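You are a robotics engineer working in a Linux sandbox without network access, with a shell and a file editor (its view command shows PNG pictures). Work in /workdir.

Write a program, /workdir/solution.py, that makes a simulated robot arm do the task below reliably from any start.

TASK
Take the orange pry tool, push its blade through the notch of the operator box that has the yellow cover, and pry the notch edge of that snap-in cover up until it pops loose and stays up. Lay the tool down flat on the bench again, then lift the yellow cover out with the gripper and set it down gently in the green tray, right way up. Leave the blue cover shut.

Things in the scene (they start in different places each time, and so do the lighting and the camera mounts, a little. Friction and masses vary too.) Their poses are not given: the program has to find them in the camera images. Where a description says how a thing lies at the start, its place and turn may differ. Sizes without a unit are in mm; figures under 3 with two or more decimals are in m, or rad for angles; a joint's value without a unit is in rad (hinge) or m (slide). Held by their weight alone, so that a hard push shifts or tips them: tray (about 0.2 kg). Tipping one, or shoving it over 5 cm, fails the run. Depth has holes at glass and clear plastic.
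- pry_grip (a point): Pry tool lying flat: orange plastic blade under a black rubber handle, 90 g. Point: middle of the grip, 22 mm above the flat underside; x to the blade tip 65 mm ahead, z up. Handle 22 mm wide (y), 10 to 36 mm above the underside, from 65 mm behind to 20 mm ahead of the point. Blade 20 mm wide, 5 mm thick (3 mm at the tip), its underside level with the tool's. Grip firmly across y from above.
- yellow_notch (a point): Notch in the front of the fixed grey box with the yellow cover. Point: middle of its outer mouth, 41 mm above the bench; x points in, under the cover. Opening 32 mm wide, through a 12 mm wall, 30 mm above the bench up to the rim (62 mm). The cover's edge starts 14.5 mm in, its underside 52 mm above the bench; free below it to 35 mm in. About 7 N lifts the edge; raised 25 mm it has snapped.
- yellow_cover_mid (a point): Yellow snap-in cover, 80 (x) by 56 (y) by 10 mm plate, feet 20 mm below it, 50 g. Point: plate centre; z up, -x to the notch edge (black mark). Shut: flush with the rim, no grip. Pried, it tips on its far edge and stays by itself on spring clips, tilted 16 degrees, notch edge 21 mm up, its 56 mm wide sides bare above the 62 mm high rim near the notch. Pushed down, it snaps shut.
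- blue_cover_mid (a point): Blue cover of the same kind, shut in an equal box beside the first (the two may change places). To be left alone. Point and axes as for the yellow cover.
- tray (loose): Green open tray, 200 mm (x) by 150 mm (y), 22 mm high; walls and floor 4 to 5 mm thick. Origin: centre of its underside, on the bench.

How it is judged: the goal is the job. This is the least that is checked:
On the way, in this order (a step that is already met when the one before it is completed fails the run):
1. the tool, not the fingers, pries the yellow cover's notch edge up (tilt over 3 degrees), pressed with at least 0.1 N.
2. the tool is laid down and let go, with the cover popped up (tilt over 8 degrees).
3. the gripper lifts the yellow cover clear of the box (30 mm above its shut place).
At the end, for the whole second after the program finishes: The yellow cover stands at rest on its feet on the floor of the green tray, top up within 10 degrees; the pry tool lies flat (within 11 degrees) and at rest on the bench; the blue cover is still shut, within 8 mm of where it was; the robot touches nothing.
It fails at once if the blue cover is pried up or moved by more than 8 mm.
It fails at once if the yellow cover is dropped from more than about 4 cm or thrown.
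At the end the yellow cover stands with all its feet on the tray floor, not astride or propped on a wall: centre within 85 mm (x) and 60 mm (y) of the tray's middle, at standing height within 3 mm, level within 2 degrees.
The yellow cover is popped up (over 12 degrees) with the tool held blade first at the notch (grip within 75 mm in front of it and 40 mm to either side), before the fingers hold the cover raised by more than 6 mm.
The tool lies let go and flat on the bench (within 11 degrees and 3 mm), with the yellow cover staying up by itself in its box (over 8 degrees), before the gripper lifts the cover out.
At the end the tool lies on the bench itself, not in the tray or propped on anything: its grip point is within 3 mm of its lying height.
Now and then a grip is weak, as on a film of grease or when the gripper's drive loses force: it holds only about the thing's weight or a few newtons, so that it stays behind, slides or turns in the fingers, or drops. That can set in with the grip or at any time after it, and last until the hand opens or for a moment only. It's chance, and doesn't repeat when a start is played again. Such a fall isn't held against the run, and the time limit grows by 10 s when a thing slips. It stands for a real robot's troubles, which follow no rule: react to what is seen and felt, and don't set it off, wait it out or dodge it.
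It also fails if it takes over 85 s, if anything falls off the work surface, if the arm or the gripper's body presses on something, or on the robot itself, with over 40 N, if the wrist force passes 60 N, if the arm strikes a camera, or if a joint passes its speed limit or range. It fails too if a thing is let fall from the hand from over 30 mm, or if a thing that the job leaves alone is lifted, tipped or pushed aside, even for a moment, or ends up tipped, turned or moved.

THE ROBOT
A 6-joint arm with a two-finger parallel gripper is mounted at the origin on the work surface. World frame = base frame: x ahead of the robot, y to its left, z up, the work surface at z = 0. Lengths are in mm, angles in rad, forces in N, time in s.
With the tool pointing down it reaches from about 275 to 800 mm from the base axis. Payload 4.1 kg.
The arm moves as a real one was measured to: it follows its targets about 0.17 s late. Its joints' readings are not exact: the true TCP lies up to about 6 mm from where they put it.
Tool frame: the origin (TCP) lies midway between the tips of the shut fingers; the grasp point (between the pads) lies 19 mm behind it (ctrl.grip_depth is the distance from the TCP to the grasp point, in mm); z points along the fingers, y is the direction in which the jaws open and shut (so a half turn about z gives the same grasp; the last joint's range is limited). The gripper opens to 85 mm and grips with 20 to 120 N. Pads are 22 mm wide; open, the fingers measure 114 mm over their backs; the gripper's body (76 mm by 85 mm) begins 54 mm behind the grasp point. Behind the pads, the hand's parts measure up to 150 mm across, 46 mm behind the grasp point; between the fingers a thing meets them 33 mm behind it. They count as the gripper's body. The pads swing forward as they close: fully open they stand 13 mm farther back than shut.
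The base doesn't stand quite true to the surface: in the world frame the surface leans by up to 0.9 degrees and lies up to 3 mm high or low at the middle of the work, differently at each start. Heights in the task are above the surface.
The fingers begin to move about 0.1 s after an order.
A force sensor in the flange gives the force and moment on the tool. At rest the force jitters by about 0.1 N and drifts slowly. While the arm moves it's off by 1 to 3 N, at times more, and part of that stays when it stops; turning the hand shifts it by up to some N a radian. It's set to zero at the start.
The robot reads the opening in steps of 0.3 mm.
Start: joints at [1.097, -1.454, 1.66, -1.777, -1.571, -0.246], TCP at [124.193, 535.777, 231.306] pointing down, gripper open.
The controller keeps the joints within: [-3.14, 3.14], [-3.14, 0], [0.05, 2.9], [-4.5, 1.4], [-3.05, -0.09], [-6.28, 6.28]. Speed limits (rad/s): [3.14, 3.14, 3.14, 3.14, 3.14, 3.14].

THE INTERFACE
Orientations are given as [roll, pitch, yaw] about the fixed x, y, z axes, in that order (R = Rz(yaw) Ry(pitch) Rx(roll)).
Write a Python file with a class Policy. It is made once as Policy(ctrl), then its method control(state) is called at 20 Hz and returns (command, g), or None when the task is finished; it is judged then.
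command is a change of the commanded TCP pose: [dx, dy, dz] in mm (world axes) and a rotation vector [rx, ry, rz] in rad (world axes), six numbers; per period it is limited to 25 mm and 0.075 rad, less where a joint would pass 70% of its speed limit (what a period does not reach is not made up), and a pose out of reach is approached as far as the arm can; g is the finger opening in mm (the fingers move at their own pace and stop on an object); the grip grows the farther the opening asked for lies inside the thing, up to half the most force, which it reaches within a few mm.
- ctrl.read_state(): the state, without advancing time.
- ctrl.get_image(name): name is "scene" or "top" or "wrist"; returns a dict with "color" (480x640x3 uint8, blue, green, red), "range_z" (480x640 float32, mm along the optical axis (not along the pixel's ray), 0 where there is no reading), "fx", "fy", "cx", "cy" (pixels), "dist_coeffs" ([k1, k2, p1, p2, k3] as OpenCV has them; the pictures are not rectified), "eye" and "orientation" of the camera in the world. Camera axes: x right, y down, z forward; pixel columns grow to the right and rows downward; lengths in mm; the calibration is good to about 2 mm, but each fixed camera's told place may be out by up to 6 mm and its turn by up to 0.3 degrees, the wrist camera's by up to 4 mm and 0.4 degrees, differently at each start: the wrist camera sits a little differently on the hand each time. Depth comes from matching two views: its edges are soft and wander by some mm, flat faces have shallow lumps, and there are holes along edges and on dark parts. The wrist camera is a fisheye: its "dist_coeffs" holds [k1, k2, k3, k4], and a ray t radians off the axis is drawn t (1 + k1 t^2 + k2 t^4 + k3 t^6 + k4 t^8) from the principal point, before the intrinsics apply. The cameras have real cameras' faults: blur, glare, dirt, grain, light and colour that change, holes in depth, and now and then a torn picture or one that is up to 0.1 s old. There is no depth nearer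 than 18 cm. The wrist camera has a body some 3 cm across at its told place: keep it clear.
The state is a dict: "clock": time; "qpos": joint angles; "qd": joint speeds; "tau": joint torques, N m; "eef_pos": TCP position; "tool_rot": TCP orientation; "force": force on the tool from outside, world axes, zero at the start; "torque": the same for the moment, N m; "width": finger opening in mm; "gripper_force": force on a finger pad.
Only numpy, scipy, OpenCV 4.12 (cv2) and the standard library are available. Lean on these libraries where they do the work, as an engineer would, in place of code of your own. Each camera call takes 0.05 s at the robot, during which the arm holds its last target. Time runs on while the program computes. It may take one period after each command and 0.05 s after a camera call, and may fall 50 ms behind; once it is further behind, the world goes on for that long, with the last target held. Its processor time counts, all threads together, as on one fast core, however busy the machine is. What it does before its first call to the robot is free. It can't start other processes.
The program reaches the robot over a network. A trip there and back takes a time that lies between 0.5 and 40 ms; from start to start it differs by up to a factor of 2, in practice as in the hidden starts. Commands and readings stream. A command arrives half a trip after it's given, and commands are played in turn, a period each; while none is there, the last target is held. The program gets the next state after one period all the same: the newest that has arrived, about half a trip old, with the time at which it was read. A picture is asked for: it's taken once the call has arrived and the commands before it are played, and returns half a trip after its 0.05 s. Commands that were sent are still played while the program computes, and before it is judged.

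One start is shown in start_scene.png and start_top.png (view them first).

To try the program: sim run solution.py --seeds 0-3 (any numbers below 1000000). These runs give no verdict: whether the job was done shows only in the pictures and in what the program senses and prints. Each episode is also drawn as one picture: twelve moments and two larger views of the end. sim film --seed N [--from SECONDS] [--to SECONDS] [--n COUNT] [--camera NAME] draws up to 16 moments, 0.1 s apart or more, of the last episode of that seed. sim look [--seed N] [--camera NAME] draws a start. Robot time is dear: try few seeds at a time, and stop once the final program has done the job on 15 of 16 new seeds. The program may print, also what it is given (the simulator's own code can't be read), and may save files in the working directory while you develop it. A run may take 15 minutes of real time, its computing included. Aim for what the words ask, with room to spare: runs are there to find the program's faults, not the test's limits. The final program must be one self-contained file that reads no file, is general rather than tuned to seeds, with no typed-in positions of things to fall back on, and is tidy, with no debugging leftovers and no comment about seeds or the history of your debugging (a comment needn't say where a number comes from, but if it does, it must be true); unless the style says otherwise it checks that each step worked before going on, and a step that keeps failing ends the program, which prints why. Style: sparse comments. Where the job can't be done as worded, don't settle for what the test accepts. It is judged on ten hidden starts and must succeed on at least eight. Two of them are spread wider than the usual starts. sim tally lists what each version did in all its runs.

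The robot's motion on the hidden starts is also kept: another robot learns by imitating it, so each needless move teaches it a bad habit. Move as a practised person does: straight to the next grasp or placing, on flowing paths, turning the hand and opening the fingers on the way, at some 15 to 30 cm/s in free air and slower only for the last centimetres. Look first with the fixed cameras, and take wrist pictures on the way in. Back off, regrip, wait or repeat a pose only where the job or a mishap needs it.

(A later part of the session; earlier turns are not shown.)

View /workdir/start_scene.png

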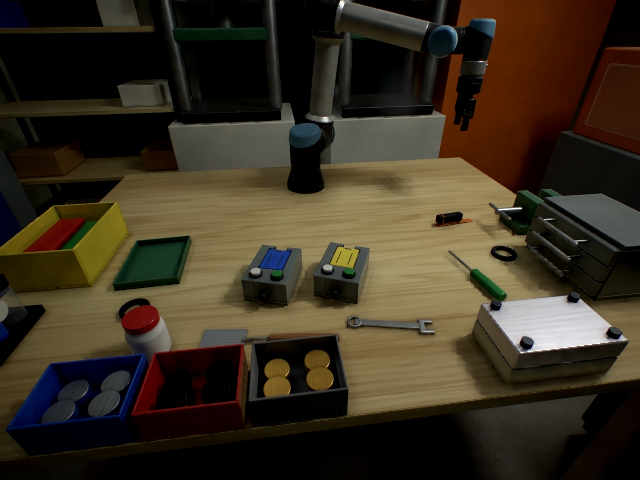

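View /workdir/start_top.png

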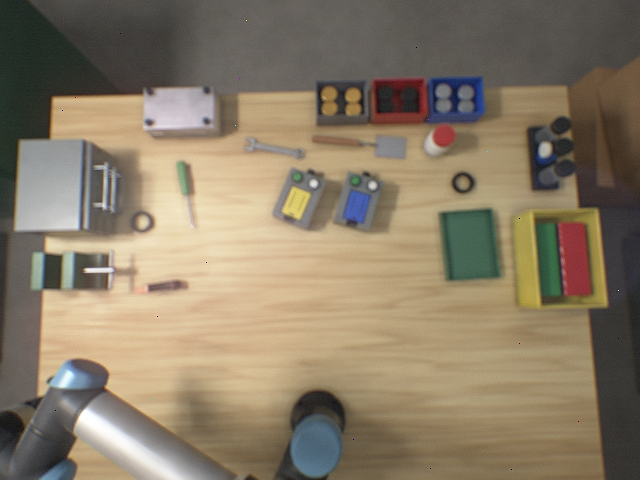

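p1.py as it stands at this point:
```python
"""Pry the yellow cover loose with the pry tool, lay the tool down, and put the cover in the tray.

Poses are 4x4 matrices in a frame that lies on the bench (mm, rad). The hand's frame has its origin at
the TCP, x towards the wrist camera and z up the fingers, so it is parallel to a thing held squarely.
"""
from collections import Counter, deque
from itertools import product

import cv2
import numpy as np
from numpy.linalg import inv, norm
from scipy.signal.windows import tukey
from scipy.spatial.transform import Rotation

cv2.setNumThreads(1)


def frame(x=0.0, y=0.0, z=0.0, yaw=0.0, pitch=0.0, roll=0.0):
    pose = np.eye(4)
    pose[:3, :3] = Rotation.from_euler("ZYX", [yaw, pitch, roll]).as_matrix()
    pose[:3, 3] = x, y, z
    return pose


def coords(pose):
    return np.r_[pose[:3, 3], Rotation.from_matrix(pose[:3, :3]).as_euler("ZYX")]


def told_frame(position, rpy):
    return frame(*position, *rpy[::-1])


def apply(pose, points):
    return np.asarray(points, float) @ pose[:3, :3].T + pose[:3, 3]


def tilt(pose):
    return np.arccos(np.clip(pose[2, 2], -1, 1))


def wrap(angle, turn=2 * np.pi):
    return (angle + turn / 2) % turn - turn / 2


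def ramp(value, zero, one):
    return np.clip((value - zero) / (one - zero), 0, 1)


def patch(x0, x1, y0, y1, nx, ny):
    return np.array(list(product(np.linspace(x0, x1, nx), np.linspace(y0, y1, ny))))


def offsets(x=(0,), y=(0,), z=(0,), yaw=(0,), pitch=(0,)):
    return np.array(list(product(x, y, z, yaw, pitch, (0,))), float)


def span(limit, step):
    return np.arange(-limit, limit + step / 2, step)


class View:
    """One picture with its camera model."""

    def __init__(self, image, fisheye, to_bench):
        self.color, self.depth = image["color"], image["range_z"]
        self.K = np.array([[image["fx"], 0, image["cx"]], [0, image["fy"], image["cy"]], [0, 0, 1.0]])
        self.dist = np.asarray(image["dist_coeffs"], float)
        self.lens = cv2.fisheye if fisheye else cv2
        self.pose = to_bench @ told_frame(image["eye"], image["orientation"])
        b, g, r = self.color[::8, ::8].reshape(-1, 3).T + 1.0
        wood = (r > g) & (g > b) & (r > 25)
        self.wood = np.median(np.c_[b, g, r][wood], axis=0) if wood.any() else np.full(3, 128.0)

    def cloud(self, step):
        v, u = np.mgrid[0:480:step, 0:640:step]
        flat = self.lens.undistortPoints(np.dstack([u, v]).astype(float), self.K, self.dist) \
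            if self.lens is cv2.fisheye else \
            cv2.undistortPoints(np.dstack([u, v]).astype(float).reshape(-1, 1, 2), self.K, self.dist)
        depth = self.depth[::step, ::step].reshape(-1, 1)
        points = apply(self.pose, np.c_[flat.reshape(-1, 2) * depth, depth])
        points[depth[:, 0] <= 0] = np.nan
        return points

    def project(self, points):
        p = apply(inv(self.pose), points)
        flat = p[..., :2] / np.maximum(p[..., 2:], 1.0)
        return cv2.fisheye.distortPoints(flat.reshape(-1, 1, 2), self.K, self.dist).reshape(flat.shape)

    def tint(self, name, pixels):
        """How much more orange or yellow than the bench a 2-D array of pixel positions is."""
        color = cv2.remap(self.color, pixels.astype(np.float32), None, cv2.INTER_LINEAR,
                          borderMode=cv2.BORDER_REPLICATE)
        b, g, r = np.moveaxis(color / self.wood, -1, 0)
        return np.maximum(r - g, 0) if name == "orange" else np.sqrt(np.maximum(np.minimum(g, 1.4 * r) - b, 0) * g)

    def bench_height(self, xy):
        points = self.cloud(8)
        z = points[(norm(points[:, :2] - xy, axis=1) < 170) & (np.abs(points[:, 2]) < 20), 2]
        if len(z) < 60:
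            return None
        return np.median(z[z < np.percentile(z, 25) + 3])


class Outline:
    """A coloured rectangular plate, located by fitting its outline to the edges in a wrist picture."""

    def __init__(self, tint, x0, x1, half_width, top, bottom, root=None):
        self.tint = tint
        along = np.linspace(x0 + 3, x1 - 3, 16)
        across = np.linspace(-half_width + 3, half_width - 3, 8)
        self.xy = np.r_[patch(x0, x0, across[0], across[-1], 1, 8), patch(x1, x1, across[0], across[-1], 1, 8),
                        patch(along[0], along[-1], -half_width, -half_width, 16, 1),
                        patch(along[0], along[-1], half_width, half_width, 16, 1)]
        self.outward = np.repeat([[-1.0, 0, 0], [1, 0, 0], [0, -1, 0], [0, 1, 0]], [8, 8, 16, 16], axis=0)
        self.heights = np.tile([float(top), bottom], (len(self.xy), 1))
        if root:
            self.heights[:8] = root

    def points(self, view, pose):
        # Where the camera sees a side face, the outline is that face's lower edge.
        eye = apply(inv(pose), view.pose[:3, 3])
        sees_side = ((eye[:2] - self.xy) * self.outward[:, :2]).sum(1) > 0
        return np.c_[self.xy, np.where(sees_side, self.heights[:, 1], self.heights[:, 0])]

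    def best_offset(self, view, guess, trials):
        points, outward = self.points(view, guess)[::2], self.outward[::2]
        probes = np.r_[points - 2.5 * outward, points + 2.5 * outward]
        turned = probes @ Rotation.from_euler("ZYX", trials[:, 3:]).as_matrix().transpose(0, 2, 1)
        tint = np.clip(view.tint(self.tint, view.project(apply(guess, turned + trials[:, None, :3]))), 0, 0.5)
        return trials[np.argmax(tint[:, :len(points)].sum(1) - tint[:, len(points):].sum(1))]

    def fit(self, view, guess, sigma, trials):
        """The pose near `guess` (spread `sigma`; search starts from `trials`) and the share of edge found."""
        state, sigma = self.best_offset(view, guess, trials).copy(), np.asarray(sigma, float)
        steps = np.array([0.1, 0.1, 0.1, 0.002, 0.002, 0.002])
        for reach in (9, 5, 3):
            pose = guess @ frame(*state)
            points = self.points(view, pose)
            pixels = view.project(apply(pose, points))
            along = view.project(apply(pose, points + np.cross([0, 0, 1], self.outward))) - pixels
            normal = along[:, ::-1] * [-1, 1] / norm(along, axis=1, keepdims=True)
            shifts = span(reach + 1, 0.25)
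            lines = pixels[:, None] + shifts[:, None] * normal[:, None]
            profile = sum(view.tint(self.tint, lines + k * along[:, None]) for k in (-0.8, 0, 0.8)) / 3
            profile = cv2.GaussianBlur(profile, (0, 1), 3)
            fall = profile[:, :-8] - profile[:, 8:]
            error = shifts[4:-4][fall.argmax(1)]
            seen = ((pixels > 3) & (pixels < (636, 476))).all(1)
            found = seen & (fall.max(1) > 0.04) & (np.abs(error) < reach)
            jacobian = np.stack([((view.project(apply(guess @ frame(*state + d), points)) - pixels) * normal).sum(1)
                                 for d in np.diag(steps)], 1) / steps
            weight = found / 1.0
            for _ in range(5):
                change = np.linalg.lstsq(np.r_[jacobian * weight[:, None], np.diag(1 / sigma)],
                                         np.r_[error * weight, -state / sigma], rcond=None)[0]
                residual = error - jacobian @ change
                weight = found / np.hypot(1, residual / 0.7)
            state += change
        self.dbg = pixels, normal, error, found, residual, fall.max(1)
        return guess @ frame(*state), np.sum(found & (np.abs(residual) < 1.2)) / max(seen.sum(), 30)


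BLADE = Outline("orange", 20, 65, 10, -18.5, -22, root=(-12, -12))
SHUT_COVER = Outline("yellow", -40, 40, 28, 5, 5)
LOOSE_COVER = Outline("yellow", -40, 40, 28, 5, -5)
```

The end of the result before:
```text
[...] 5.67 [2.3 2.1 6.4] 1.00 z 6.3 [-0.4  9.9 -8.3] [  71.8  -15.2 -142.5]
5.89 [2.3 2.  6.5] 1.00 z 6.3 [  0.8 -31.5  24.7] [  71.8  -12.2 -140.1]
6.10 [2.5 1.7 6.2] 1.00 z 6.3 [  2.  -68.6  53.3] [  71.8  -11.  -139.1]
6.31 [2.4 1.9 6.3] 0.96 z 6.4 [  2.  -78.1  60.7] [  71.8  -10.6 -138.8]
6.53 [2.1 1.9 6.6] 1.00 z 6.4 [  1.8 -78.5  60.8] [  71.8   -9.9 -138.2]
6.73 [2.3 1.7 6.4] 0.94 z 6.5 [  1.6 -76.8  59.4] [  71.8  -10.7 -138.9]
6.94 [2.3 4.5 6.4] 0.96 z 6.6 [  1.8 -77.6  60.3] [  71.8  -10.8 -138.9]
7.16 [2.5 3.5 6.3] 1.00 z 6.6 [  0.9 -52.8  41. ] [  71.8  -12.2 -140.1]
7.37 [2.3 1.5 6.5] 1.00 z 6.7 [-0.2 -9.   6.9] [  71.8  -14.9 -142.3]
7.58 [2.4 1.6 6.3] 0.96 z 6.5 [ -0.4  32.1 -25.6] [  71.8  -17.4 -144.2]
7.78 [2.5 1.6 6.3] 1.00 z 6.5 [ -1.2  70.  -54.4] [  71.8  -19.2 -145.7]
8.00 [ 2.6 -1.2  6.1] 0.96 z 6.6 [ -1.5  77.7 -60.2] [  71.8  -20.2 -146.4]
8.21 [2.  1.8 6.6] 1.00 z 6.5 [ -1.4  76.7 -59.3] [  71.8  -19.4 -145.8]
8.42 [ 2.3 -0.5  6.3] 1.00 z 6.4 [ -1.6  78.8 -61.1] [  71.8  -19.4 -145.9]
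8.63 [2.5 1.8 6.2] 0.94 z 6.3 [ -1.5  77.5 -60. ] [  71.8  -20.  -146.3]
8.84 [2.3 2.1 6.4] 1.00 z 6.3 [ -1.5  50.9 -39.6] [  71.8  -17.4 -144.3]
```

```bash
cd /workdir; rm logs/e1.pkl; cat > solution.py <<'E'
"""Pry the yellow cover loose with the pry tool, lay the tool down, and put the cover in the tray.

Poses are 4x4 matrices, or (x, y, z, yaw, pitch, roll), in a frame that lies on the bench; mm and rad.
The hand's frame has its origin at the TCP, x towards the wrist camera and z up the fingers, so it is
parallel to the frame of a thing held squarely. The steps are generators that yield once per period.
"""
from collections import Counter, namedtuple
from itertools import product

import cv2
import numpy as np
from numpy.linalg import inv, norm
from scipy.signal.windows import tukey
from scipy.spatial.transform import Rotation

cv2.setNumThreads(1)

DT = 0.05
SPEED, ACCELERATION = 270.0, 800.0
TURN_RATE, TURN_ACCELERATION = 1.25, 4.0
MIN_RADIUS, MAX_RADIUS = 290.0, 850.0
HAND_FROM_TCP = np.diag([1.0, -1.0, -1.0, 1.0])
UP = np.array([0, 0, 1.0, 0, 0, 0])

GRIP_HEIGHT, BLADE_REACH, TIP_THICKNESS = 22.0, 65.0, 3.0
SEAT_HEIGHT, MOUTH_X, COVER_UNDERSIDE = 57.0, -54.5, 52.0
POPPED_TILT = np.radians(16)
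STANDING_HEIGHT, TRAY_FLOOR = 25.0, 4.5

BLADE_HEIGHT, BLADE_DEPTH, PRY_LIFT = 39.5, 25.0, 21.0
BUMP_FORCE, JAM_FORCE, TOUCH_FORCE, FIRM_GRIP = 25.0, 10.0, 3.5, 25.0
MAX_TRIES = 5


class Mishap(Exception):
    pass


# ---------------------------------------------------------------- geometry

def frame(x=0.0, y=0.0, z=0.0, yaw=0.0, pitch=0.0, roll=0.0):
    pose = np.eye(4)
    pose[:3, :3] = Rotation.from_euler("ZYX", [yaw, pitch, roll]).as_matrix()
    pose[:3, 3] = x, y, z
    return pose


def coords(pose):
    return np.r_[pose[:3, 3], Rotation.from_matrix(pose[:3, :3]).as_euler("ZYX")]


def told_frame(position, rpy):
    return frame(*position, *rpy[::-1])


def apply(pose, points):
    return np.asarray(points, float) @ pose[:3, :3].T + pose[:3, 3]


def tilt(pose):
    return np.arccos(np.clip(pose[2, 2], -1, 1))


def wrap(angle, turn=2 * np.pi):
    return (angle + turn / 2) % turn - turn / 2


def facing(pose, yaw):
    """Of a symmetric thing's two poses, the one whose x axis is nearer to `yaw`."""
    return pose if abs(wrap(coords(pose)[3] - yaw)) < np.pi / 2 else pose @ frame(yaw=np.pi)


def ramp(value, zero, one):
    return np.clip((value - zero) / (one - zero), 0, 1)


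def span(limit, step):
    return np.arange(-limit, limit + step / 2, step)


def patch(x0, x1, y0, y1, nx, ny):
    return np.array(list(product(np.linspace(x0, x1, nx), np.linspace(y0, y1, ny))))


def border(x, y, n):
    return np.r_[patch(-x, x, -0.85 * y, 0.85 * y, 2, n), patch(-0.85 * x, 0.85 * x, -y, y, n, 2)]


def offsets(x=(0,), y=(0,), z=(0,), yaw=(0,), pitch=(0,)):
    return np.array(list(product(x, y, z, yaw, pitch, (0,))), float)


def fit_plane(points, bands):
    """The frame of the plane that most of `points` lie on, above the origin."""
    basis = np.c_[points[:, :2], np.ones(len(points))]
    plane = np.array([0, 0, np.median(points[:, 2])])
    for band in bands:
        near = np.abs(points[:, 2] - basis @ plane) < band
        plane = np.linalg.lstsq(basis[near], points[near, 2], rcond=None)[0]
    return frame(z=plane[2], pitch=-np.arctan(plane[0]), roll=np.arctan(plane[1] / np.hypot(1, plane[0])))


# ---------------------------------------------------------------- perception

class View:
    """One picture with its camera model."""

    def __init__(self, image, pose, fisheye=False):
        self.color, self.depth = image["color"], image["range_z"]
        self.K = np.array([[image["fx"], 0, image["cx"]], [0, image["fy"], image["cy"]], [0, 0, 1.0]])
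        self.dist = np.asarray(image["dist_coeffs"], float)
        self.undistort = cv2.fisheye.undistortPoints if fisheye else cv2.undistortPoints
        self.pose = pose
        pixels = self.color[::8, ::8].reshape(-1, 3) + 1.0
        b, g, r = pixels.T
        woody = (r > g) & (g > b) & (r > 25)
        self.wood = np.median(pixels[woody] if woody.any() else pixels, axis=0)

    def cloud(self, step, depth=None):
        v, u = np.mgrid[0:480:step, 0:640:step]
        rays = self.undistort(np.dstack([u, v]).reshape(-1, 1, 2).astype(float), self.K, self.dist)
        depth = (self.depth if depth is None else depth)[::step, ::step].reshape(-1, 1)
        points = apply(self.pose, np.c_[rays[:, 0] * depth, depth])
        points[depth[:, 0] <= 0] = np.nan
        return points

    def project(self, points):
        """Pixel positions of `points` in a wrist picture."""
        p = apply(inv(self.pose), points)
        rays = p[..., :2] / np.maximum(p[..., 2:], 1.0)
        return cv2.fisheye.distortPoints(rays.reshape(-1, 1, 2), self.K, self.dist).reshape(rays.shape)

    def tint(self, name, pixels):
        """How much more orange or yellow than the bench the picture is at a 2-D array of positions."""
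        color = cv2.remap(self.color, pixels.astype(np.float32), None, cv2.INTER_LINEAR,
                          borderMode=cv2.BORDER_REPLICATE)
        b, g, r = np.moveaxis(color / self.wood, -1, 0)
        if name == "orange":
            return np.maximum(r - g, 0)
        return np.sqrt(np.maximum(np.minimum(g, 1.4 * r) - b, 0) * g)

    def bench_height(self, xy, default):
        points = self.cloud(8)
        z = points[(norm(points[:, :2] - xy, axis=1) < 170) & (np.abs(points[:, 2]) < 25), 2]
        return np.median(z[z < np.percentile(z, 20) + 2.5]) if len(z) > 60 else default


class Outline:
    """A coloured rectangular plate, located by fitting its outline to the edges in a wrist picture."""

    def __init__(self, tint, x0, x1, half_width, top, bottom, root=None):
        self.tint = tint
        ends = patch(x0, x1, 3 - half_width, half_width - 3, 2, 8)
        sides = patch(-half_width, half_width, x0 + 3, x1 - 3, 2, 16)[:, ::-1]
        self.xy = np.r_[ends, sides]
        self.outward = np.repeat([[-1.0, 0, 0], [1, 0, 0], [0, -1, 0], [0, 1, 0]], [8, 8, 16, 16], axis=0)
        self.heights = np.tile([float(top), bottom], (len(self.xy), 1))
        if root is not None:
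            self.heights[:8] = root

    def points(self, view, pose):
        # Where the camera sees a side face, the outline is that face's lower edge.
        eye = apply(inv(pose), view.pose[:3, 3])
        sees_side = ((eye[:2] - self.xy) * self.outward[:, :2]).sum(1) > 0
        return np.c_[self.xy, np.where(sees_side, self.heights[:, 1], self.heights[:, 0])]

    def pixels(self, view, pose):
        return view.project(apply(pose, self.points(view, pose)))

    def best_offset(self, view, guess, trials):
        points, outward = self.points(view, guess)[::2], self.outward[::2]
        probes = np.r_[points - 2.5 * outward, points + 2.5 * outward]
        probes = probes @ Rotation.from_euler("ZYX", trials[:, 3:]).as_matrix().transpose(0, 2, 1)
        tint = np.minimum(view.tint(self.tint, view.project(apply(guess, probes + trials[:, None, :3]))), 0.6)
        return trials[np.argmax(tint[:, :len(points)].sum(1) - tint[:, len(points):].sum(1))]

    def fit(self, view, guess, sigma, trials):
        """The pose within about `sigma` of `guess`, searched from the offsets `trials`; None if not seen."""
        state, sigma = self.best_offset(view, guess, trials), np.asarray(sigma, float)
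        nudges = np.array([0.1, 0.1, 0.1, 0.002, 0.002, 0.002])
        for reach in (9, 5, 3):
            pose = guess @ frame(*state)
            points = self.points(view, pose)
            pixels = view.project(apply(pose, points))
            along = view.project(apply(pose, points + np.cross([0, 0, 1], self.outward))) - pixels
            normal = along[:, ::-1] * [-1, 1] / norm(along, axis=1, keepdims=True)
            shifts = span(reach + 1, 0.25)
            lines = pixels[:, None] + shifts[:, None] * normal[:, None]
            profile = np.mean([view.tint(self.tint, lines + k * along[:, None]) for k in (-0.8, 0, 0.8)], 0)
            profile = cv2.GaussianBlur(profile, (0, 1), 3)
            fall = profile[:, :-8] - profile[:, 8:]
            error = shifts[4:-4][fall.argmax(1)]
            in_picture = ((pixels > 3) & (pixels < (636, 476))).all(1)
            found = in_picture & (fall.max(1) > 0.04) & (np.abs(error) < reach)
            moved = np.array([view.project(apply(guess @ frame(*state + d), points)) for d in np.diag(nudges)])
            jacobian = ((moved - pixels) * normal).sum(2).T / nudges
            weight = found.astype(float)
            for _ in range(5):
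                change = np.linalg.lstsq(np.r_[jacobian * weight[:, None], np.diag(1 / sigma)],
                                         np.r_[error * weight, -state / sigma], rcond=None)[0]
                residual = error - jacobian @ change
                weight = found / np.hypot(1, residual / 0.7)
            state = state + change
        support = np.sum(found & (np.abs(residual) < 1.2)) / max(in_picture.sum(), 36)
        return guess @ frame(*state) if support > 0.65 else None


class Survey:
    """A map of the bench's heights and colours, and the search for things on it."""

    CELL, SHAPE = 4.0, (250, 430)

    def __init__(self, view, step):
        self.origin = np.array([-100.0, -860.0])
        holes = (view.depth <= 0).astype(np.uint8)
        gap, nearest = cv2.distanceTransformWithLabels(holes, cv2.DIST_L2, 3, labelType=cv2.DIST_LABEL_PIXEL)
        points = view.cloud(step, view.depth[holes == 0][nearest - 1] * (gap < 12))
        robot = cv2.dilate((points[:, 2] > 220).reshape(480 // step, -1).astype(np.uint8), np.ones((21, 21)))
        cell = (points[:, :2] - self.origin) / self.CELL + 0.5
        keep = (cell > 0).all(1) & (cell < self.SHAPE).all(1) & (points[:, 2] > -25) & (robot.ravel() == 0)
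        index = np.ravel_multi_index(cell[keep].astype(int).T, self.SHAPE)
        layers = np.c_[np.ones(len(points)), points[:, 2], holes[::step, ::step].ravel(),
                       view.color[::step, ::step].reshape(-1, 3)][keep]
        count, *sums = [cv2.GaussianBlur(np.bincount(index, layer, np.prod(self.SHAPE)).reshape(self.SHAPE),
                                         (5, 5), 0.6) for layer in layers.T]
        self.seen = count > 1e-3
        height, self.holes, *color = [total / np.maximum(count, 1e-3) for total in sums]
        bench = self.seen & (np.abs(height) < 15)
        self.floor = np.median(height[bench])
        self.height = (height - self.floor) * self.seen
        b, g, r = np.log(np.array(color) + 6)
        self.shade, self.red, self.yellow = [(c - np.median(c[bench])) * self.seen for c in (r, r - g, g - b)]
        clutter = (np.abs(self.red) > 0.2) | (np.abs(self.yellow) > 0.25) | (self.shade < -1.2)
        raised = self.height * (self.average(self.height, 12) > 9)
        self.obstacles = np.maximum(raised, 8.0 * (self.average(clutter, 12) > 0.6))

    def average(self, grid, size):
        return cv2.blur(grid.astype(np.float32), (int(size / self.CELL) | 1,) * 2)

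    def positions(self):
        return np.dstack(np.indices(self.SHAPE)) * self.CELL + self.origin

    def sample(self, grid, xy):
        i = np.clip(np.rint((xy - self.origin) / self.CELL).astype(int), 0, np.subtract(self.SHAPE, 1))
        return grid[i[..., 0], i[..., 1]]

    def sample_at(self, grid, pose, points):
        return self.sample(grid, points @ pose[:2, :2].T + pose[:2, 3])

    def forget(self, pose, half_length, half_width):
        local = np.abs((self.positions() - pose[:2, 3]) @ pose[:2, :2])
        self.obstacles[(local < (half_length, half_width)).all(2)] = 0

    def highest(self, path, radius):
        disc = patch(-radius, radius, -radius, radius, 23, 23)
        return self.sample(self.obstacles, path[:, None] + disc[norm(disc, axis=1) <= radius]).max(1)

    def match(self, centres, parts, least, turn=2 * np.pi):
        """The level pose at which each of `parts`, pairs of (map, points), best lies on its map."""
        xy = self.positions()[centres]
        xy = xy[norm(xy, axis=1) < MAX_RADIUS]
        if not len(xy):
            return None
        yaws = np.arange(0, turn, np.radians(5))
        score = np.ones((len(yaws), len(xy)))
        for k, yaw in enumerate(yaws):
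            turned = frame(yaw=yaw)[:2, :2].T
            for grid, points in parts:
                score[k] *= self.sample(grid, xy[:, None] + points @ turned).mean(1)
        k, j = np.unravel_index(score.argmax(), score.shape)
        if score[k, j] < least:
            return None
        off_yaw = wrap(yaws - yaws[k], turn)
        near = (np.abs(off_yaw)[:, None] < 0.5) & (norm(xy - xy[j], axis=1) < 25)
        weight = np.maximum(score - 0.85 * score[k, j], 0) * near
        weight /= weight.sum()
        return frame(*weight.sum(0) @ xy, self.floor, yaws[k] + weight.sum(1) @ off_yaw)

    def find_tool(self, above=0.0):
        """The tool's grip point; it may lie on things up to `above` high."""
        h = self.height
        handle = np.maximum(ramp(h, 12, 24) * ramp(h - above, 60, 48), self.holes) * ramp(self.shade, -0.4, -0.9)
        blade = ramp(self.red, 0.08, 0.28) * ramp(h - above, 30, 20)
        on_handle, on_blade = patch(-61, 16, -7, 7, 12, 3), patch(25, 61, -6, 6, 7, 3)
        pose = self.match((handle > 0.3) & (self.average(blade > 0.6, 110) > 0.01),
                          [(handle, on_handle), (blade, on_blade), (1 - handle, patch(-60, 16, -20, 20, 8, 2))], 0.25)
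        if pose is None:
            return None
        heel = np.median(self.sample_at(h, pose, patch(-50, 0, 0, 0, 8, 1))) - 36
        tip = np.median(self.sample_at(h, pose, patch(35, 55, 0, 0, 5, 1))) - 4
        if not above or max(heel, tip) < 5:
            return pose @ frame(z=GRIP_HEIGHT)
        slope = (tip - heel) / 70
        return pose @ frame(z=GRIP_HEIGHT + heel + 25 * slope, pitch=-np.arctan(slope))

    def find_seat(self):
        """The yellow cover where it is shut in its box."""
        top = ramp(self.height, 35, 50) * ramp(self.height, 105, 90)
        yellow = top * ramp(self.yellow, -0.1, 0.25) * ramp(self.red, 0.3, 0.15)
        deck = np.r_[patch(-42, 85, -35, 35, 10, 2), patch(47, 47, -24, 24, 1, 5)]
        pose = self.match((self.average(yellow, 44) > 0.5) & (self.average(top, 70) > 0.9),
                          [(yellow, patch(-35, 35, -23, 23, 7, 5)), (top - yellow, deck),
                           (1 - top, patch(-66, -66, -45, 45, 1, 7))], 0.5)
        return None if pose is None else pose @ frame(z=SEAT_HEIGHT)

    def find_cover(self):
        """The yellow cover wherever it lies, taken to be top up."""
        yellow = ramp(self.yellow, 0.15, 0.35) * ramp(self.red, 0.3, 0.15) * ramp(self.height, 3, 7)
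        inside = patch(-33, 33, -22, 22, 9, 7)
        pose = self.match((self.average(yellow, 36) > 0.6) & (self.average(yellow, 130) < 0.4),
                          [(yellow, inside), (1 - yellow, border(46, 34, 8))], 0.55, np.pi)
        if pose is None:
            return None
        face = np.c_[0.8 * inside, self.sample_at(self.height, pose, 0.8 * inside)]
        return pose @ fit_plane(face, (40, 8, 4)) @ frame(z=-5)

    def find_tray(self):
        green = ramp(self.red, -0.12, -0.3) * ramp(self.height, 45, 32)
        inside = np.r_[border(92, 67, 9), patch(-60, 60, -40, 40, 3, 3)]
        return self.match(self.average(green, 130) > 0.75, [(green, inside), (1 - green, border(108, 83, 9))],
                          0.5, np.pi)


Thing = namedtuple("Thing", "name outline width opening corners")
TOOL = Thing("tool", Outline("orange", 20, BLADE_REACH, 10, -18.5, -22, root=-12), 22.0, 58.0,
             np.array(list(product((-65, BLADE_REACH), (-10, 10), (-GRIP_HEIGHT,)))))
COVER = Thing("cover", Outline("yellow", -40, 40, 28, 5, -5), 56.0, 76.0,
              np.array([*product((-30, 30), (-20, 20), (-STANDING_HEIGHT,)), *product((-40, 40), (-28, 28), (-5,))]))
SHUT_COVER = Outline("yellow", -40, 40, 28, 5, 5)
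POPPED = frame(x=3.0, z=10.0, pitch=POPPED_TILT)
LAID_TOOL = np.r_[patch(-72, 72, -20, 20, 25, 7), patch(-22, 22, -50, 50, 8, 17)]

NEARBY = offsets(span(21, 3), span(21, 3), yaw=span(0.12, 0.12))
CLOSE_BY = offsets(span(9, 3), span(6, 3), yaw=span(0.06, 0.06))
IN_THE_HAND = offsets(span(6, 3), (-3, 0, 3), np.arange(-15, 4, 3), pitch=span(0.7, 0.14))
SWUNG_DOWN = offsets(span(6, 6), z=np.arange(-12, 4, 4), pitch=np.arange(-0.3, 1.4, 0.07))


# ---------------------------------------------------------------- motion

def stroke(change, speed=SPEED, least=0.0):
    """Per-period increments that add up to `change`, eased in and out, lasting at least `least` seconds."""
    length, angle = norm(change[:3]), norm(change[3:])
    if length < 0.01 and angle < 1e-4:
        return np.zeros((0, 6))
    ease = max(0.12, min(speed / ACCELERATION, np.sqrt(length / ACCELERATION)),
               min(TURN_RATE / TURN_ACCELERATION, np.sqrt(angle / TURN_ACCELERATION)))
    duration = max(max(length / speed, angle / TURN_RATE, ease) + ease, least)
    weights = tukey(int(np.ceil(duration / DT)) + 1, 2 * ease / duration)[1:-1]
    return np.outer(weights / weights.sum(), change)


class Motion:
    """The commanded hand path: strokes that overlap in time, and so blend into each other."""

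    def __init__(self, start):
        self.sent, self.plan = start, np.zeros((0, 6))

    @property
    def goal(self):
        return self.sent + self.plan.sum(0)

    def towards(self, target):
        change = target - self.goal
        change[3] = wrap(change[3])
        return change

    def add(self, steps, begin):
        self.plan = np.pad(self.plan, ((0, max(0, begin + len(steps) - len(self.plan))), (0, 0)))
        self.plan[begin:begin + len(steps)] += steps
        return begin

    def queue(self, steps, overlap):
        return self.add(steps, max(0, len(self.plan) - round(overlap / DT)))

    def move(self, target, speed=SPEED, overlap=0.0):
        self.queue(stroke(self.towards(target), speed), overlap)

    def retarget(self, target):
        self.add(stroke(self.towards(target), 100.0, 0.25), 0)

    def brake(self):
        self.plan = self.plan[:1] * np.array([[0.8], [0.55], [0.3], [0.1]]) if len(self.plan) else self.plan

    def jump(self, target):
        self.plan = self.plan[:0]
        self.plan = self.towards(target)[None]

    def advance(self):
        if len(self.plan):
            step, self.plan = self.plan[0], self.plan[1:]
            share = 1 / max(1, norm(step[:3]) / 24, norm(step[3:]) / 0.072)
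            if share < 1:
                self.add((1 - share) * step[None], 0)
            self.sent = self.sent + share * step


# ---------------------------------------------------------------- the job

class Policy:
    def __init__(self, ctrl):
        self.ctrl = ctrl
        self.job = self.run()
        self.bench, self.mount, self.mount_error = np.eye(4), None, np.eye(4)
        self.motion = self.state = self.hand = None
        self.velocity, self.force_offset, self.load = np.zeros(3), np.zeros(3), np.zeros(3)
        self.opening = 85.0
        self.survey = self.tool = self.tool_home = self.seat = self.cover = self.tray = None
        self.floor = self.middle_yaw = 0.0
        self.held = self.in_hand = self.as_gripped = self.missing = None
        self.tool_spent = self.done = False

    def control(self, state):
        self.sense(state)
        try:
            next(self.job)
        except StopIteration:
            return None
        before = self.bench @ frame(*self.motion.sent)
        self.motion.advance()
        after = self.bench @ frame(*self.motion.sent)
        turn = Rotation.from_matrix(after[:3, :3] @ before[:3, :3].T).as_rotvec()
        return np.r_[after[:3, 3] - before[:3, 3], turn], self.opening

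    def sense(self, state):
        hand = inv(self.bench) @ told_frame(state["eef_pos"], state["tool_rot"]) @ HAND_FROM_TCP
        if self.state is not None and state["clock"] > self.state["clock"]:
            self.velocity = (hand[:3, 3] - self.hand[:3, 3]) / (state["clock"] - self.state["clock"])
        self.state, self.hand = state, hand
        # The sensor's offset wanders slowly as the arm moves; contacts build up much faster.
        self.load = state["force"] - self.force_offset
        self.force_offset = self.force_offset + np.clip(0.3 * self.load, -0.35, 0.35)

    def run(self):
        tries, trouble = Counter(), None
        while not self.done:
            step = self.next_step()
            tries[step.__name__] += 1
            if tries[step.__name__] > MAX_TRIES:
                print(f"Giving up: {step.__name__} keeps failing ({trouble}).")
                return
            try:
                yield from step()
            except Mishap as mishap:
                trouble = mishap
                print(f"{self.state['clock']:.1f} s, {step.__name__}: {mishap}")
                if self.motion:
                    self.motion.brake()
        print("The cover stands in the tray and the tool lies on the bench.")

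    def next_step(self):
        if self.survey is None:
            return self.survey_bench
        if self.held is TOOL:
            return self.lay_tool if self.tool_spent or not self.cover_shut() else self.pry
        if self.held is COVER:
            return self.place_cover
        if self.missing:
            return self.search
        if self.cover_shut() or not self.tool_flat():
            return self.take_tool
        return self.finish if self.cover_in_tray() else self.take_cover

    # ---- what is known

    def cover_in_box(self):
        return (np.abs(coords(inv(self.seat) @ self.cover)[:4]) < (12, 7, 20, 0.15)).all()

    def cover_shut(self):
        return self.cover_in_box() and tilt(self.cover) < 0.7 * POPPED_TILT

    def cover_in_tray(self):
        standing = inv(self.tray @ frame(z=TRAY_FLOOR + STANDING_HEIGHT)) @ self.cover
        return (np.abs(standing[:3, 3]) < (60, 40, 5)).all() and tilt(standing) < 0.13

    def tool_flat(self):
        return tilt(self.tool) < 0.1 and self.tool[2, 3] < self.floor + GRIP_HEIGHT + 5

    def tip_depth(self, hand):
        """How far past the notch's mouth the held blade reaches, and how far to the side of it."""
        x, y, _ = apply(inv(self.seat) @ hand @ self.in_hand, [BLADE_REACH, 0, -GRIP_HEIGHT])
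        return x - MOUTH_X, y

    # ---- looking

    def fixed_view(self, name):
        images = [self.ctrl.get_image(name) for _ in range(3)]
        image = dict(images[0])
        for key in ("color", "range_z"):
            a, b, c = (each[key] for each in images)
            image[key] = np.maximum(np.minimum(a, b), np.minimum(np.maximum(a, b), c))
        return View(image, inv(self.bench) @ told_frame(image["eye"], image["orientation"]))

    def wrist_view(self):
        image = self.ctrl.get_image("wrist")
        told = inv(self.bench) @ told_frame(image["eye"], image["orientation"])
        if self.mount is None:
            self.mount = inv(self.hand) @ told
        hand = told @ inv(self.mount)
        view = View(image, hand @ self.mount_error @ self.mount, fisheye=True)
        view.hand = hand
        return view

    def look(self, measure, failure):
        """What `measure` finds in a wrist picture; a picture may be spoilt, so up to three are taken."""
        for _ in range(3):
            found = measure(self.wrist_view())
            if found is not None:
                return found
        raise Mishap(failure)

    def locate(self, view, outline, guess, sigma, trials):
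        """Fit a thing that keeps its height above the bench, whose own height is measured anew."""
        floor = view.bench_height(guess[:2, 3], self.floor)
        pose = outline.fit(view, frame(z=floor - self.floor) @ guess, sigma, trials)
        if pose is not None:
            self.set_floor(floor)
        return pose

    def set_floor(self, floor):
        rise = frame(z=floor - self.floor)
        self.tool, self.seat, self.cover, self.tray = (rise @ p for p in (self.tool, self.seat, self.cover, self.tray))
        self.floor = floor

    def register(self, expected, found):
        """Shift what the fixed camera told by the error that the wrist camera found in it."""
        error = found[:2, 3] - expected[:2, 3]
        shift = frame(*error)
        self.survey.origin = self.survey.origin + error
        self.seat, self.cover, self.tray = shift @ self.seat, shift @ self.cover, shift @ self.tray

    def fit_held_tool(self, view, start):
        pose = TOOL.outline.fit(view, view.hand @ start, (5, 4, 6, 0.03, 0.25, 0.01), IN_THE_HAND)
        return None if pose is None else inv(view.hand) @ pose

    def tool_slipped(self, view):
        """Whether the tool has moved in the fingers since it was last seen; None if it isn't seen."""
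        now = self.fit_held_tool(view, self.in_hand)
        if now is None:
            return None
        moved = TOOL.outline.pixels(view, view.hand @ now) - TOOL.outline.pixels(view, view.hand @ self.as_gripped)
        if norm(moved, axis=1).max() < 2.5:
            return False
        self.in_hand, self.as_gripped = self.in_hand @ inv(self.as_gripped) @ now, now
        self.tool_spent = True
        return True

    def cover_slipped(self, view):
        """Measure the cover in the fingers; whether it has turned or slid, or None if it isn't seen."""
        pads = frame(z=8) @ frame(pitch=coords(self.in_hand)[4])
        trials = np.array([coords(inv(self.in_hand) @ pads @ frame(*t) @ inv(pads) @ self.in_hand) for t in SWUNG_DOWN[:0]]
                          ) if False else self.swings()
        pose = COVER.outline.fit(view, view.hand @ self.in_hand, (12, 3, 12, 0.03, 0.4, 0.02), trials)
        if pose is None:
            return None
        change = inv(self.in_hand) @ inv(view.hand) @ pose
        self.in_hand = self.in_hand @ change
        return bool(tilt(change) > 0.14 or norm(change[:3, 3]) > 8)

    def swings(self):
        """Offsets of the held cover for sliding in the fingers and turning about them."""
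        pivot = apply(inv(self.in_hand), [0, 0, 8])
        trials = SWUNG_DOWN.copy()
        trials[:, :3] += pivot - Rotation.from_euler("y", trials[:, 4:5]).apply(pivot)
        return trials

    # ---- moving

    def until(self, condition, limit=BUMP_FORCE):
        """Follow the plan until `condition` holds or the arm has come to rest, feeling for trouble."""
        resting = 0
        while resting < 12 and not condition():
            yield
            resting = 0 if len(self.motion.plan) else resting + 1
            if self.held and self.state["width"] < self.held.width - 8:
                self.missing, self.held = self.held, None
                raise Mishap(f"the {self.missing.name} slipped out of the fingers")
            if norm(self.load) > limit:
                force = norm(self.load)
                self.motion.jump(coords(frame(*4 * self.load / force) @ self.hand))
                yield from self.pause(0.5)
                raise Mishap(f"bumped into something with {force:.0f} N")

    def pause(self, seconds):
        for _ in range(round(seconds / DT)):
            yield

    def arrived(self, within):
        return len(self.motion.plan) < 4 and norm(self.hand[:3, 3] - self.motion.goal[:3]) < within

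    def over(self, target):
        """Whether the hand is above `target` and no longer moving sideways."""
        return norm(self.hand[:2, 3] - target[:2]) < 4 and norm(self.velocity[:2]) < 30

    def travel(self, target, radius, hang):
        """Queue a move to `target` with the TCP `hang` above whatever is within `radius` of it."""
        start = self.motion.goal
        change = target - start
        change[3] = self.middle_yaw + wrap(target[3] - self.middle_yaw) - start[3]
        if abs(change[3]) > 5.5:
            change[3] = wrap(change[3])
        across = stroke(change * (1 - UP))
        if norm(change[:2]) < 15 and abs(change[3]) < 0.2:
            self.motion.queue(stroke(change), 0.25)
            return
        need = self.floor + hang + self.survey.highest(start[:2] + across.cumsum(0)[:, :2], radius)
        cruise = max(start[2], need.max())
        self.motion.queue(stroke(UP * (cruise - start[2])), 0.25)
        begin = self.motion.queue(across, 0.3)
        clear = max(0, min(np.max(np.flatnonzero(need > target[2]), initial=0), len(across) - 6))
        self.motion.add(stroke(UP * (target[2] - cruise), least=(len(across) - clear) * DT), begin + clear)

    def grip(self, thing):
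        for _ in range(3):
            self.opening = 0.0
            widths = [np.inf] * 2
            while len(widths) < 8 or (widths[-3] - widths[-1] > 0.5 and len(widths) < 30):
                yield
                widths.append(self.state["width"])
            if abs(widths[-1] - thing.width) > 5:
                break
            if self.state["gripper_force"] > FIRM_GRIP:
                self.held, self.missing = thing, None
                return
            self.opening = thing.width + 12
            yield from self.pause(0.35)
        self.opening = thing.opening
        yield from self.pause(0.5)
        raise Mishap(f"no firm grip on the {thing.name} (opening {widths[-1]:.0f} mm)")

    def landing(self, place, pitch_range):
        """The hand pose at which the held thing, as level as the hand can make it, touches down at `place`."""
        hand = coords(place @ inv(self.in_hand))
        hand[4], hand[5] = np.clip(hand[4], *pitch_range), np.clip(hand[5], -0.3, 0.3)
        thing = frame(*hand) @ self.in_hand
        hand[:2] += place[:2, 3] - thing[:2, 3]
        hand[2] += apply(place, self.held.corners)[:, 2].min() - apply(thing, self.held.corners)[:, 2].min()
        return hand

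    def hang(self):
        return -apply(self.in_hand, self.held.corners)[:, 2].min()

    def touch_down(self, landing, speed):
        """Creep on until the held thing is felt to stand, and let it go."""
        self.motion.move(landing - 5 * UP, speed, overlap=0.15)
        yield from self.until(lambda: self.hand[2, 3] < landing[2] + 12)
        yield from self.until(lambda: self.load[2] > TOUCH_FORCE or self.arrived(0.5))
        self.motion.jump(coords(self.hand) + 0.3 * UP)
        thing, self.held = self.held, None
        self.opening = thing.width + 18
        for _ in range(20):
            yield
            if self.state["width"] > thing.width + 9:
                break
        return self.hand @ self.in_hand

    # ---- steps

    def survey_bench(self):
        self.wrist_view()
        for name in ("top", "scene"):
            view = self.fixed_view(name)
            if self.motion is None:
                points = view.cloud(6)
                self.bench = fit_plane(points[(np.abs(points[:, 2]) < 30) & (norm(points[:, :2], axis=1) < MAX_RADIUS)],
                                       (15, 8, 5, 5))
                view.pose, self.hand = inv(self.bench) @ view.pose, inv(self.bench) @ self.hand
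                self.motion = Motion(coords(self.hand))
            survey = Survey(view, 1)
            for thing, find in (("tool", survey.find_tool), ("seat", survey.find_seat), ("tray", survey.find_tray)):
                if getattr(self, thing) is None:
                    setattr(self, thing, find())
            if not any(pose is None for pose in (self.tool, self.seat, self.tray)):
                self.survey, self.cover, self.floor = survey, self.seat, survey.floor
                self.middle_yaw = (self.motion.sent[3] + coords(self.seat)[3]) / 2
                survey.forget(self.tool, 85, 32)
                return
        yield
        raise Mishap("the fixed cameras don't show the tool, the yellow box and the tray")

    def take_tool(self):
        def grasp():
            hand = coords(self.tool @ frame(z=-13))
            hand[4:] = np.clip(hand[4], -0.5, 0.25), 0
            return hand

        self.missing, self.opening = TOOL, TOOL.opening
        self.travel(grasp() + 90 * UP, 60, 30)
        self.motion.move(grasp(), 115, overlap=0.3)
        yield from self.until(lambda: self.over(grasp()))
        sigma = (15, 15, 0.5, 0.2, 0.005, 0.005) if self.tool_flat() else (15, 15, 2, 0.2, 0.03, 0.01)
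        found = self.look(lambda view: self.locate(view, TOOL.outline, self.tool, sigma, NEARBY),
                          "the tool isn't where it was expected")
        if self.tool_home is None:
            self.register(self.tool, found)
            self.tool_home = coords(found)
        self.tool = found
        self.motion.retarget(grasp())
        yield from self.until(lambda: self.arrived(3))
        yield from self.grip(TOOL)

        # The fingers centre the tool, so any offset seen across them is the wrist camera's own.
        self.in_hand, self.tool_spent = inv(self.hand) @ self.tool, True
        self.as_gripped = self.look(lambda view: self.fit_held_tool(view, self.in_hand), "no blade seen in the hand")
        seen, expected = coords(self.as_gripped), coords(self.in_hand)
        self.in_hand = frame(expected[0], 0, expected[2], seen[3], expected[4])
        self.mount_error = frame(y=-seen[1]) @ self.mount_error
        self.as_gripped = frame(y=-seen[1]) @ self.as_gripped
        self.tool_spent = abs(expected[4]) > 0.15

    def blade_at(self, depth, height):
        tool = self.seat @ frame(MOUTH_X + depth - BLADE_REACH, 0, height + GRIP_HEIGHT - SEAT_HEIGHT)
        return coords(tool @ inv(self.in_hand))

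    def leave_notch(self):
        depth, aside = self.tip_depth(frame(*self.motion.goal))
        if -25 < depth < 45 and abs(aside) < 40:
            self.motion.queue(stroke(np.r_[-(depth + 32) * self.seat[:3, 0], 0, 0, 0], 130), 0.05)

    def pry(self):
        def sight(view):
            seat = self.locate(view, SHUT_COVER, self.seat, (15, 15, 0.5, 0.2, 0.005, 0.005), NEARBY)
            slipped = self.tool_slipped(view)
            if slipped:
                raise Mishap("the tool moved in the fingers")
            return None if slipped is None else seat

        self.leave_notch()
        standoff = np.clip(norm(self.blade_at(0, 0)[:2]) - MIN_RADIUS, 25, 48)
        self.travel(self.blade_at(-standoff, BLADE_HEIGHT), 78, self.hang() + 30)
        self.motion.move(self.blade_at(BLADE_DEPTH, BLADE_HEIGHT), 50, overlap=0.3)

        def lined_up():
            off = inv(frame(*self.motion.goal)) @ self.hand
            x, y, z, yaw = np.abs(coords(off)[:4])
            return x < standoff + BLADE_DEPTH + 5 and y < 2 and z < 5 and yaw < 0.02

        yield from self.until(lined_up)
        seat = self.look(sight, "the blade and the yellow cover aren't both seen")
        self.register(self.seat, seat)
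        self.seat = self.cover = seat
        self.motion.retarget(self.blade_at(BLADE_DEPTH, BLADE_HEIGHT))
        yield from self.until(lambda: len(self.motion.plan) < 3, JAM_FORCE)
        self.tool_spent = True
        self.motion.move(self.blade_at(BLADE_DEPTH, COVER_UNDERSIDE - TIP_THICKNESS + PRY_LIFT), 42, overlap=0.1)
        yield from self.until(lambda: len(self.motion.plan) < 2)

    def free_place(self):
        """The place nearest to the held tool where it can lie on the bare bench."""
        x, y, _, yaw = coords(frame(*self.motion.goal) @ self.in_hand)[:4]
        spots = patch(-160, 160, -160, 160, 21, 21)
        spots = spots[np.argsort(norm(spots, axis=1))] + (x, y)
        covered = self.survey.sample(self.survey.obstacles, spots[:, None] + LAID_TOOL @ frame(yaw=yaw)[:2, :2].T)
        free = (covered.max(1) == 0) & (norm(spots, axis=1) > MIN_RADIUS)
        x, y, yaw = (*spots[free.argmax()], yaw) if free.any() else self.tool_home[[0, 1, 3]]
        return frame(x, y, self.floor + GRIP_HEIGHT, yaw)

    def lay_tool(self):
        def sight(view):
            if pried:
                cover = COVER.outline.fit(view, self.seat @ POPPED, (10, 2, 6, 0.02, 0.2, 0.02), OPEN_OR_SHUT)
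                if cover is None:
                    return None
                self.cover = self.seat @ POPPED if coords(cover)[4] > 0.7 * POPPED_TILT else self.seat
            return self.tool_slipped(view)

        pried = self.tip_depth(frame(*self.motion.goal))[0] > 10 and self.cover_in_box()
        self.leave_notch()
        landing = self.landing(self.free_place(), (-0.7, 0.3))
        self.travel(landing + 3 * UP, 78, self.hang() + 30)
        if pried:
            yield from self.until(lambda: self.tip_depth(self.hand)[0] < 6)
        if self.look(sight, "the blade and the yellow cover aren't both seen"):
            raise Mishap("the tool moved in the fingers")
        self.tool = yield from self.touch_down(landing, 10)
        self.missing = TOOL
        lying = frame(*self.tool[:2, 3], self.floor + GRIP_HEIGHT, coords(self.tool)[3])
        self.tool = self.look(lambda view: TOOL.outline.fit(view, lying, (10, 5, 1, 0.1, 0.02, 0.01), CLOSE_BY),
                              "the tool doesn't lie where it was put")
        self.missing = None
        if pried and self.cover_shut():
            raise Mishap("the cover didn't stay up")

    def take_cover(self):
        def grasp():
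            if in_box:
                # Fingertips just above the rim; at this opening they stand 4 mm behind the TCP.
                return coords(frame(*apply(self.cover, [-20, 0, 0])[:2], self.floor + 63.5, coords(self.cover)[3]))
            return coords(self.cover @ frame(z=-14))

        in_box = self.cover_in_box()
        self.missing = COVER
        self.travel(grasp() + 30 * UP, 55, 20)
        self.motion.move(grasp(), 70, overlap=0.25)
        yield from self.until(lambda: self.hand[2, 3] > self.floor + 35)
        self.opening = COVER.opening
        yield from self.until(lambda: self.over(grasp()))
        self.cover = self.look(lambda view: COVER.outline.fit(view, self.cover, (8, 8, 1, 0.1, 0.02, 0.01), CLOSE_BY),
                               "the cover isn't where it was expected")
        self.motion.retarget(grasp())
        yield from self.until(lambda: self.arrived(2))
        yield from self.grip(COVER)
        self.in_hand = inv(self.hand) @ self.cover
        self.motion.move(self.motion.goal + (45 if in_box else 30) * UP, 150)

    def place_cover(self):
        def landing():
            return self.landing(self.tray @ frame(z=TRAY_FLOOR + STANDING_HEIGHT), (-0.7, 0.3))

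        def sight(view):
            self.set_floor(view.bench_height(view.hand[:2, 3], self.floor))
            return self.cover_slipped(view)

        self.tray = facing(self.tray, self.motion.goal[3])
        lifted = self.motion.goal[2] - 15
        self.travel(landing() + 45 * UP, 80, self.hang() + 16)
        self.motion.move(landing() + 5 * UP, 100, overlap=0.3)
        for there in (lambda: self.hand[2, 3] > lifted, lambda: norm(self.hand[:2, 3] - landing()[:2]) < 15):
            yield from self.until(there)
            if self.look(sight, "the cover isn't seen in the hand"):
                raise Mishap("the cover moved in the fingers")
            self.motion.retarget(landing() + 5 * UP)
        self.cover = yield from self.touch_down(landing(), 13)
        self.missing = COVER
        self.motion.move(np.r_[self.motion.goal[:4] + 70 * UP[:4], 0, 0])
        yield from self.until(lambda: self.arrived(2))
        standing = frame(*self.cover[:2, 3], self.floor + TRAY_FLOOR + STANDING_HEIGHT, coords(self.cover)[3])
        self.cover = self.look(lambda view: COVER.outline.fit(view, standing, (10, 10, 4, 0.2, 0.05, 0.05), NEARBY),
                               "the cover doesn't stand where it was put")
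        self.missing = None if self.cover_in_tray() else COVER

    def search(self):
        """Rise to where the wrist camera sees depth, and find the thing that went missing."""
        thing = self.missing
        spot = np.r_[self.motion.goal[:2], self.floor + 170, self.motion.goal[3], 0, 0]
        self.opening = min(self.opening, thing.opening) or thing.opening
        self.motion.move(spot, overlap=0.1)
        yield from self.until(lambda: self.arrived(1))
        for view, step in ((self.wrist_view, 2), (lambda: self.fixed_view("top"), 1), (lambda: self.fixed_view("scene"), 1)):
            survey = Survey(view(), step)
            found = survey.find_tool(above=70) if thing is TOOL else survey.find_cover()
            if found is not None:
                break
        else:
            self.motion.move(coords(frame(*spot) @ frame(x=-60, z=30)))
            yield from self.until(lambda: self.arrived(1))
            raise Mishap(f"the {thing.name} isn't seen")
        self.set_floor(survey.floor)
        if thing is TOOL:
            self.tool = found
        else:
            self.cover = facing(found, coords(self.seat)[3])
        self.missing = None

    def finish(self):
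        self.done = True
        yield


OPEN_OR_SHUT = np.array([coords(inv(POPPED) @ frame(x + 3 * k, 0, 10 * k, 0, POPPED_TILT * k))
                         for x in span(12, 3) for k in (0, 0.5, 1, 1.2)])
E
cat > dev_tail.py <<'E'


import pickle as _pk, os as _os, time as _tm
_Base = Policy
_fit = Outline.fit
class Policy(_Base):
    def __init__(s, ctrl):
        super().__init__(ctrl); s.log=[]; s.pics=[]; s.tag=''; s.ev=[]
        s.dir='/workdir/logs/r%d_%d'%(_tm.time(),_os.getpid())
        outer=s
        class C:
            def get_image(self,n):
                im=ctrl.get_image(n); outer.pics.append((outer.tag+':'+n,im,outer.state)); return im
        s.ctrl=C()
        def fit(o,view,guess,sigma,trials):
            r=_fit(o,view,guess,sigma,trials)
            outer.ev.append((len(outer.pics)-1,o.tint,o is SHUT_COVER,view.pose,view.hand,guess,sigma,trials if len(trials)<400 else len(trials),r)); return r
        Outline.fit=fit
    def next_step(s):
        st=super().next_step(); s.tag=st.__name__; print('%.1f %s'%(s.state['clock'],s.tag),end='; '); return st
    def control(s,st):
        err=None
        try: r=super().control(st)
        except Exception as e:
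            import traceback; traceback.print_exc(); r=None
        if s.motion: s.log.append(dict(st,tag=s.tag,cmd=s.motion.sent,pose=coords(s.hand),load=s.load,g=s.opening))
        if r is None:
            print('tool0',np.round(s.tool_home[:2]) if s.tool_home is not None else None,'log',s.dir, 'mount y %.1f'%s.mount_error[1,3])
            _os.makedirs(s.dir)
            for k in range(0,len(s.pics),20): _pk.dump(s.pics[k:k+20],open(s.dir+'/p%03d.pkl'%k,'wb'))
            _pk.dump((s.log,s.ev,s.bench),open(s.dir+'/log.pkl','wb'))
        return r
E
python3 - <<'E'
s=open('solution.py').read()
a=s.index("        pads = frame(z=8) @"); b=s.index("        pose = COVER.outline.fit(view, view.hand @ self.in_hand, (12")
s=s[:a]+s[b:].replace("0.4, 0.02), trials)","0.4, 0.02), self.swings())",1)
t=s[s.index("\n\nOPEN_OR_SHUT ="):]; s=s[:s.index("\n\nOPEN_OR_SHUT =")]
s=s.replace("SWUNG_DOWN = offsets",t.strip()+"\nSWUNG_DOWN = offsets")
open('solution.py','w').write(s)
E
cat > t3.py <<'E'
from solution import *
import pickle,time,glob
for f in sorted(glob.glob('data/s*')):
    d=pickle.load(open(f,'rb')); out=[]
    for n in ('top','scene'):
        t=time.time(); im=d[n]; v=View(im,told_frame(im['eye'],im['orientation'])); p=v.cloud(6)
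        B=fit_plane(p[(np.abs(p[:, 2]) < 30) & (norm(p[:, :2], axis=1) < MAX_RADIUS)],(15,8,5,5)); v.pose=inv(B)@v.pose
        S=Survey(v,1); r=[g() for g in (S.find_tool,S.find_seat,S.find_tray)]
        print(f,n,[None if T is None else np.round(coords(T)[[0,1,3]],2).tolist() for T in r],'%.2f'%(time.time()-t))
        if n=='top' and f[-5] in '01': cv2.imwrite('v/o%s.png'%f[-5],cv2.resize(cv2.applyColorMap(np.clip(S.obstacles**.5*18,0,255).astype(np.uint8),cv2.COLORMAP_TURBO)[::-1,::-1],None,fx=2,fy=2))
cv2.imwrite('v/a.png',np.vstack([cv2.imread('v/o%d.png'%i) for i in (0,1)]))
E
python3 t3.py
```

View /workdir/v/a.png

```text
data/s0.pkl top [[419.62, 389.8, -1.94], [571.5, -87.88, -0.3], [483.89, -428.21, 0.04]] 0.52
data/s0.pkl scene [[410.52, 391.34, -1.86], [547.85, -82.91, -0.32], [473.32, -431.7, 0.04]] 0.49
data/s1.pkl top [[387.88, 208.0, -3.12], [641.93, -150.42, -0.21], [537.88, -323.85, 3.08]] 0.56
data/s1.pkl scene [[372.28, 212.54, -3.13], [608.25, -143.85, -0.16], [527.5, -321.62, 3.09]] 0.69
data/s2.pkl top [[427.56, 385.28, 2.07], [616.54, 137.89, 0.37], [422.02, -278.67, 0.17]] 0.44
data/s2.pkl scene [[425.24, 387.14, 2.03], [596.49, 134.41, 0.36], [427.06, -273.0, 0.15]] 0.59
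data/s3.pkl top [[397.46, 398.03, 2.84], [671.88, -38.39, -0.31], [508.96, -365.01, -0.02]] 0.45
data/s3.pkl scene [[-92.2, -780.0, -0.09], None, [511.89, -365.75, 0.01]] 0.43
data/s4.pkl top [[483.31, 209.63, 2.0], [668.21, 137.08, 0.05], [542.39, -331.57, 0.19]] 0.42
data/s4.pkl scene [[483.05, 207.62, 2.03], None, [542.11, -342.51, 0.21]] 0.45
data/s5.pkl top [[451.72, 408.24, -0.96], [590.13, 197.75, 0.16], [511.06, -434.51, 2.95]] 0.45
data/s5.pkl scene [[450.85, 414.98, -0.92], [569.14, 198.23, 0.17], [507.91, -430.03, 2.94]] 0.56
data/s6.pkl top [[372.43, 206.69, 2.62], [647.3, 41.5, -0.34], [533.31, -311.25, 0.05]] 0.38
data/s6.pkl scene [[389.61, 192.0, -0.52], [628.27, 47.14, -0.32], [536.23, -313.6, 0.05]] 0.48
data/s7.pkl top [[459.59, 408.0, -3.14], [498.45, -31.06, 0.37], [518.59, -385.79, 0.09]] 0.45
data/s7.pkl scene [[459.56, 408.33, 3.14], [327.74, -639.64, -1.37], [508.04, -387.99, 0.11]] 0.32
```

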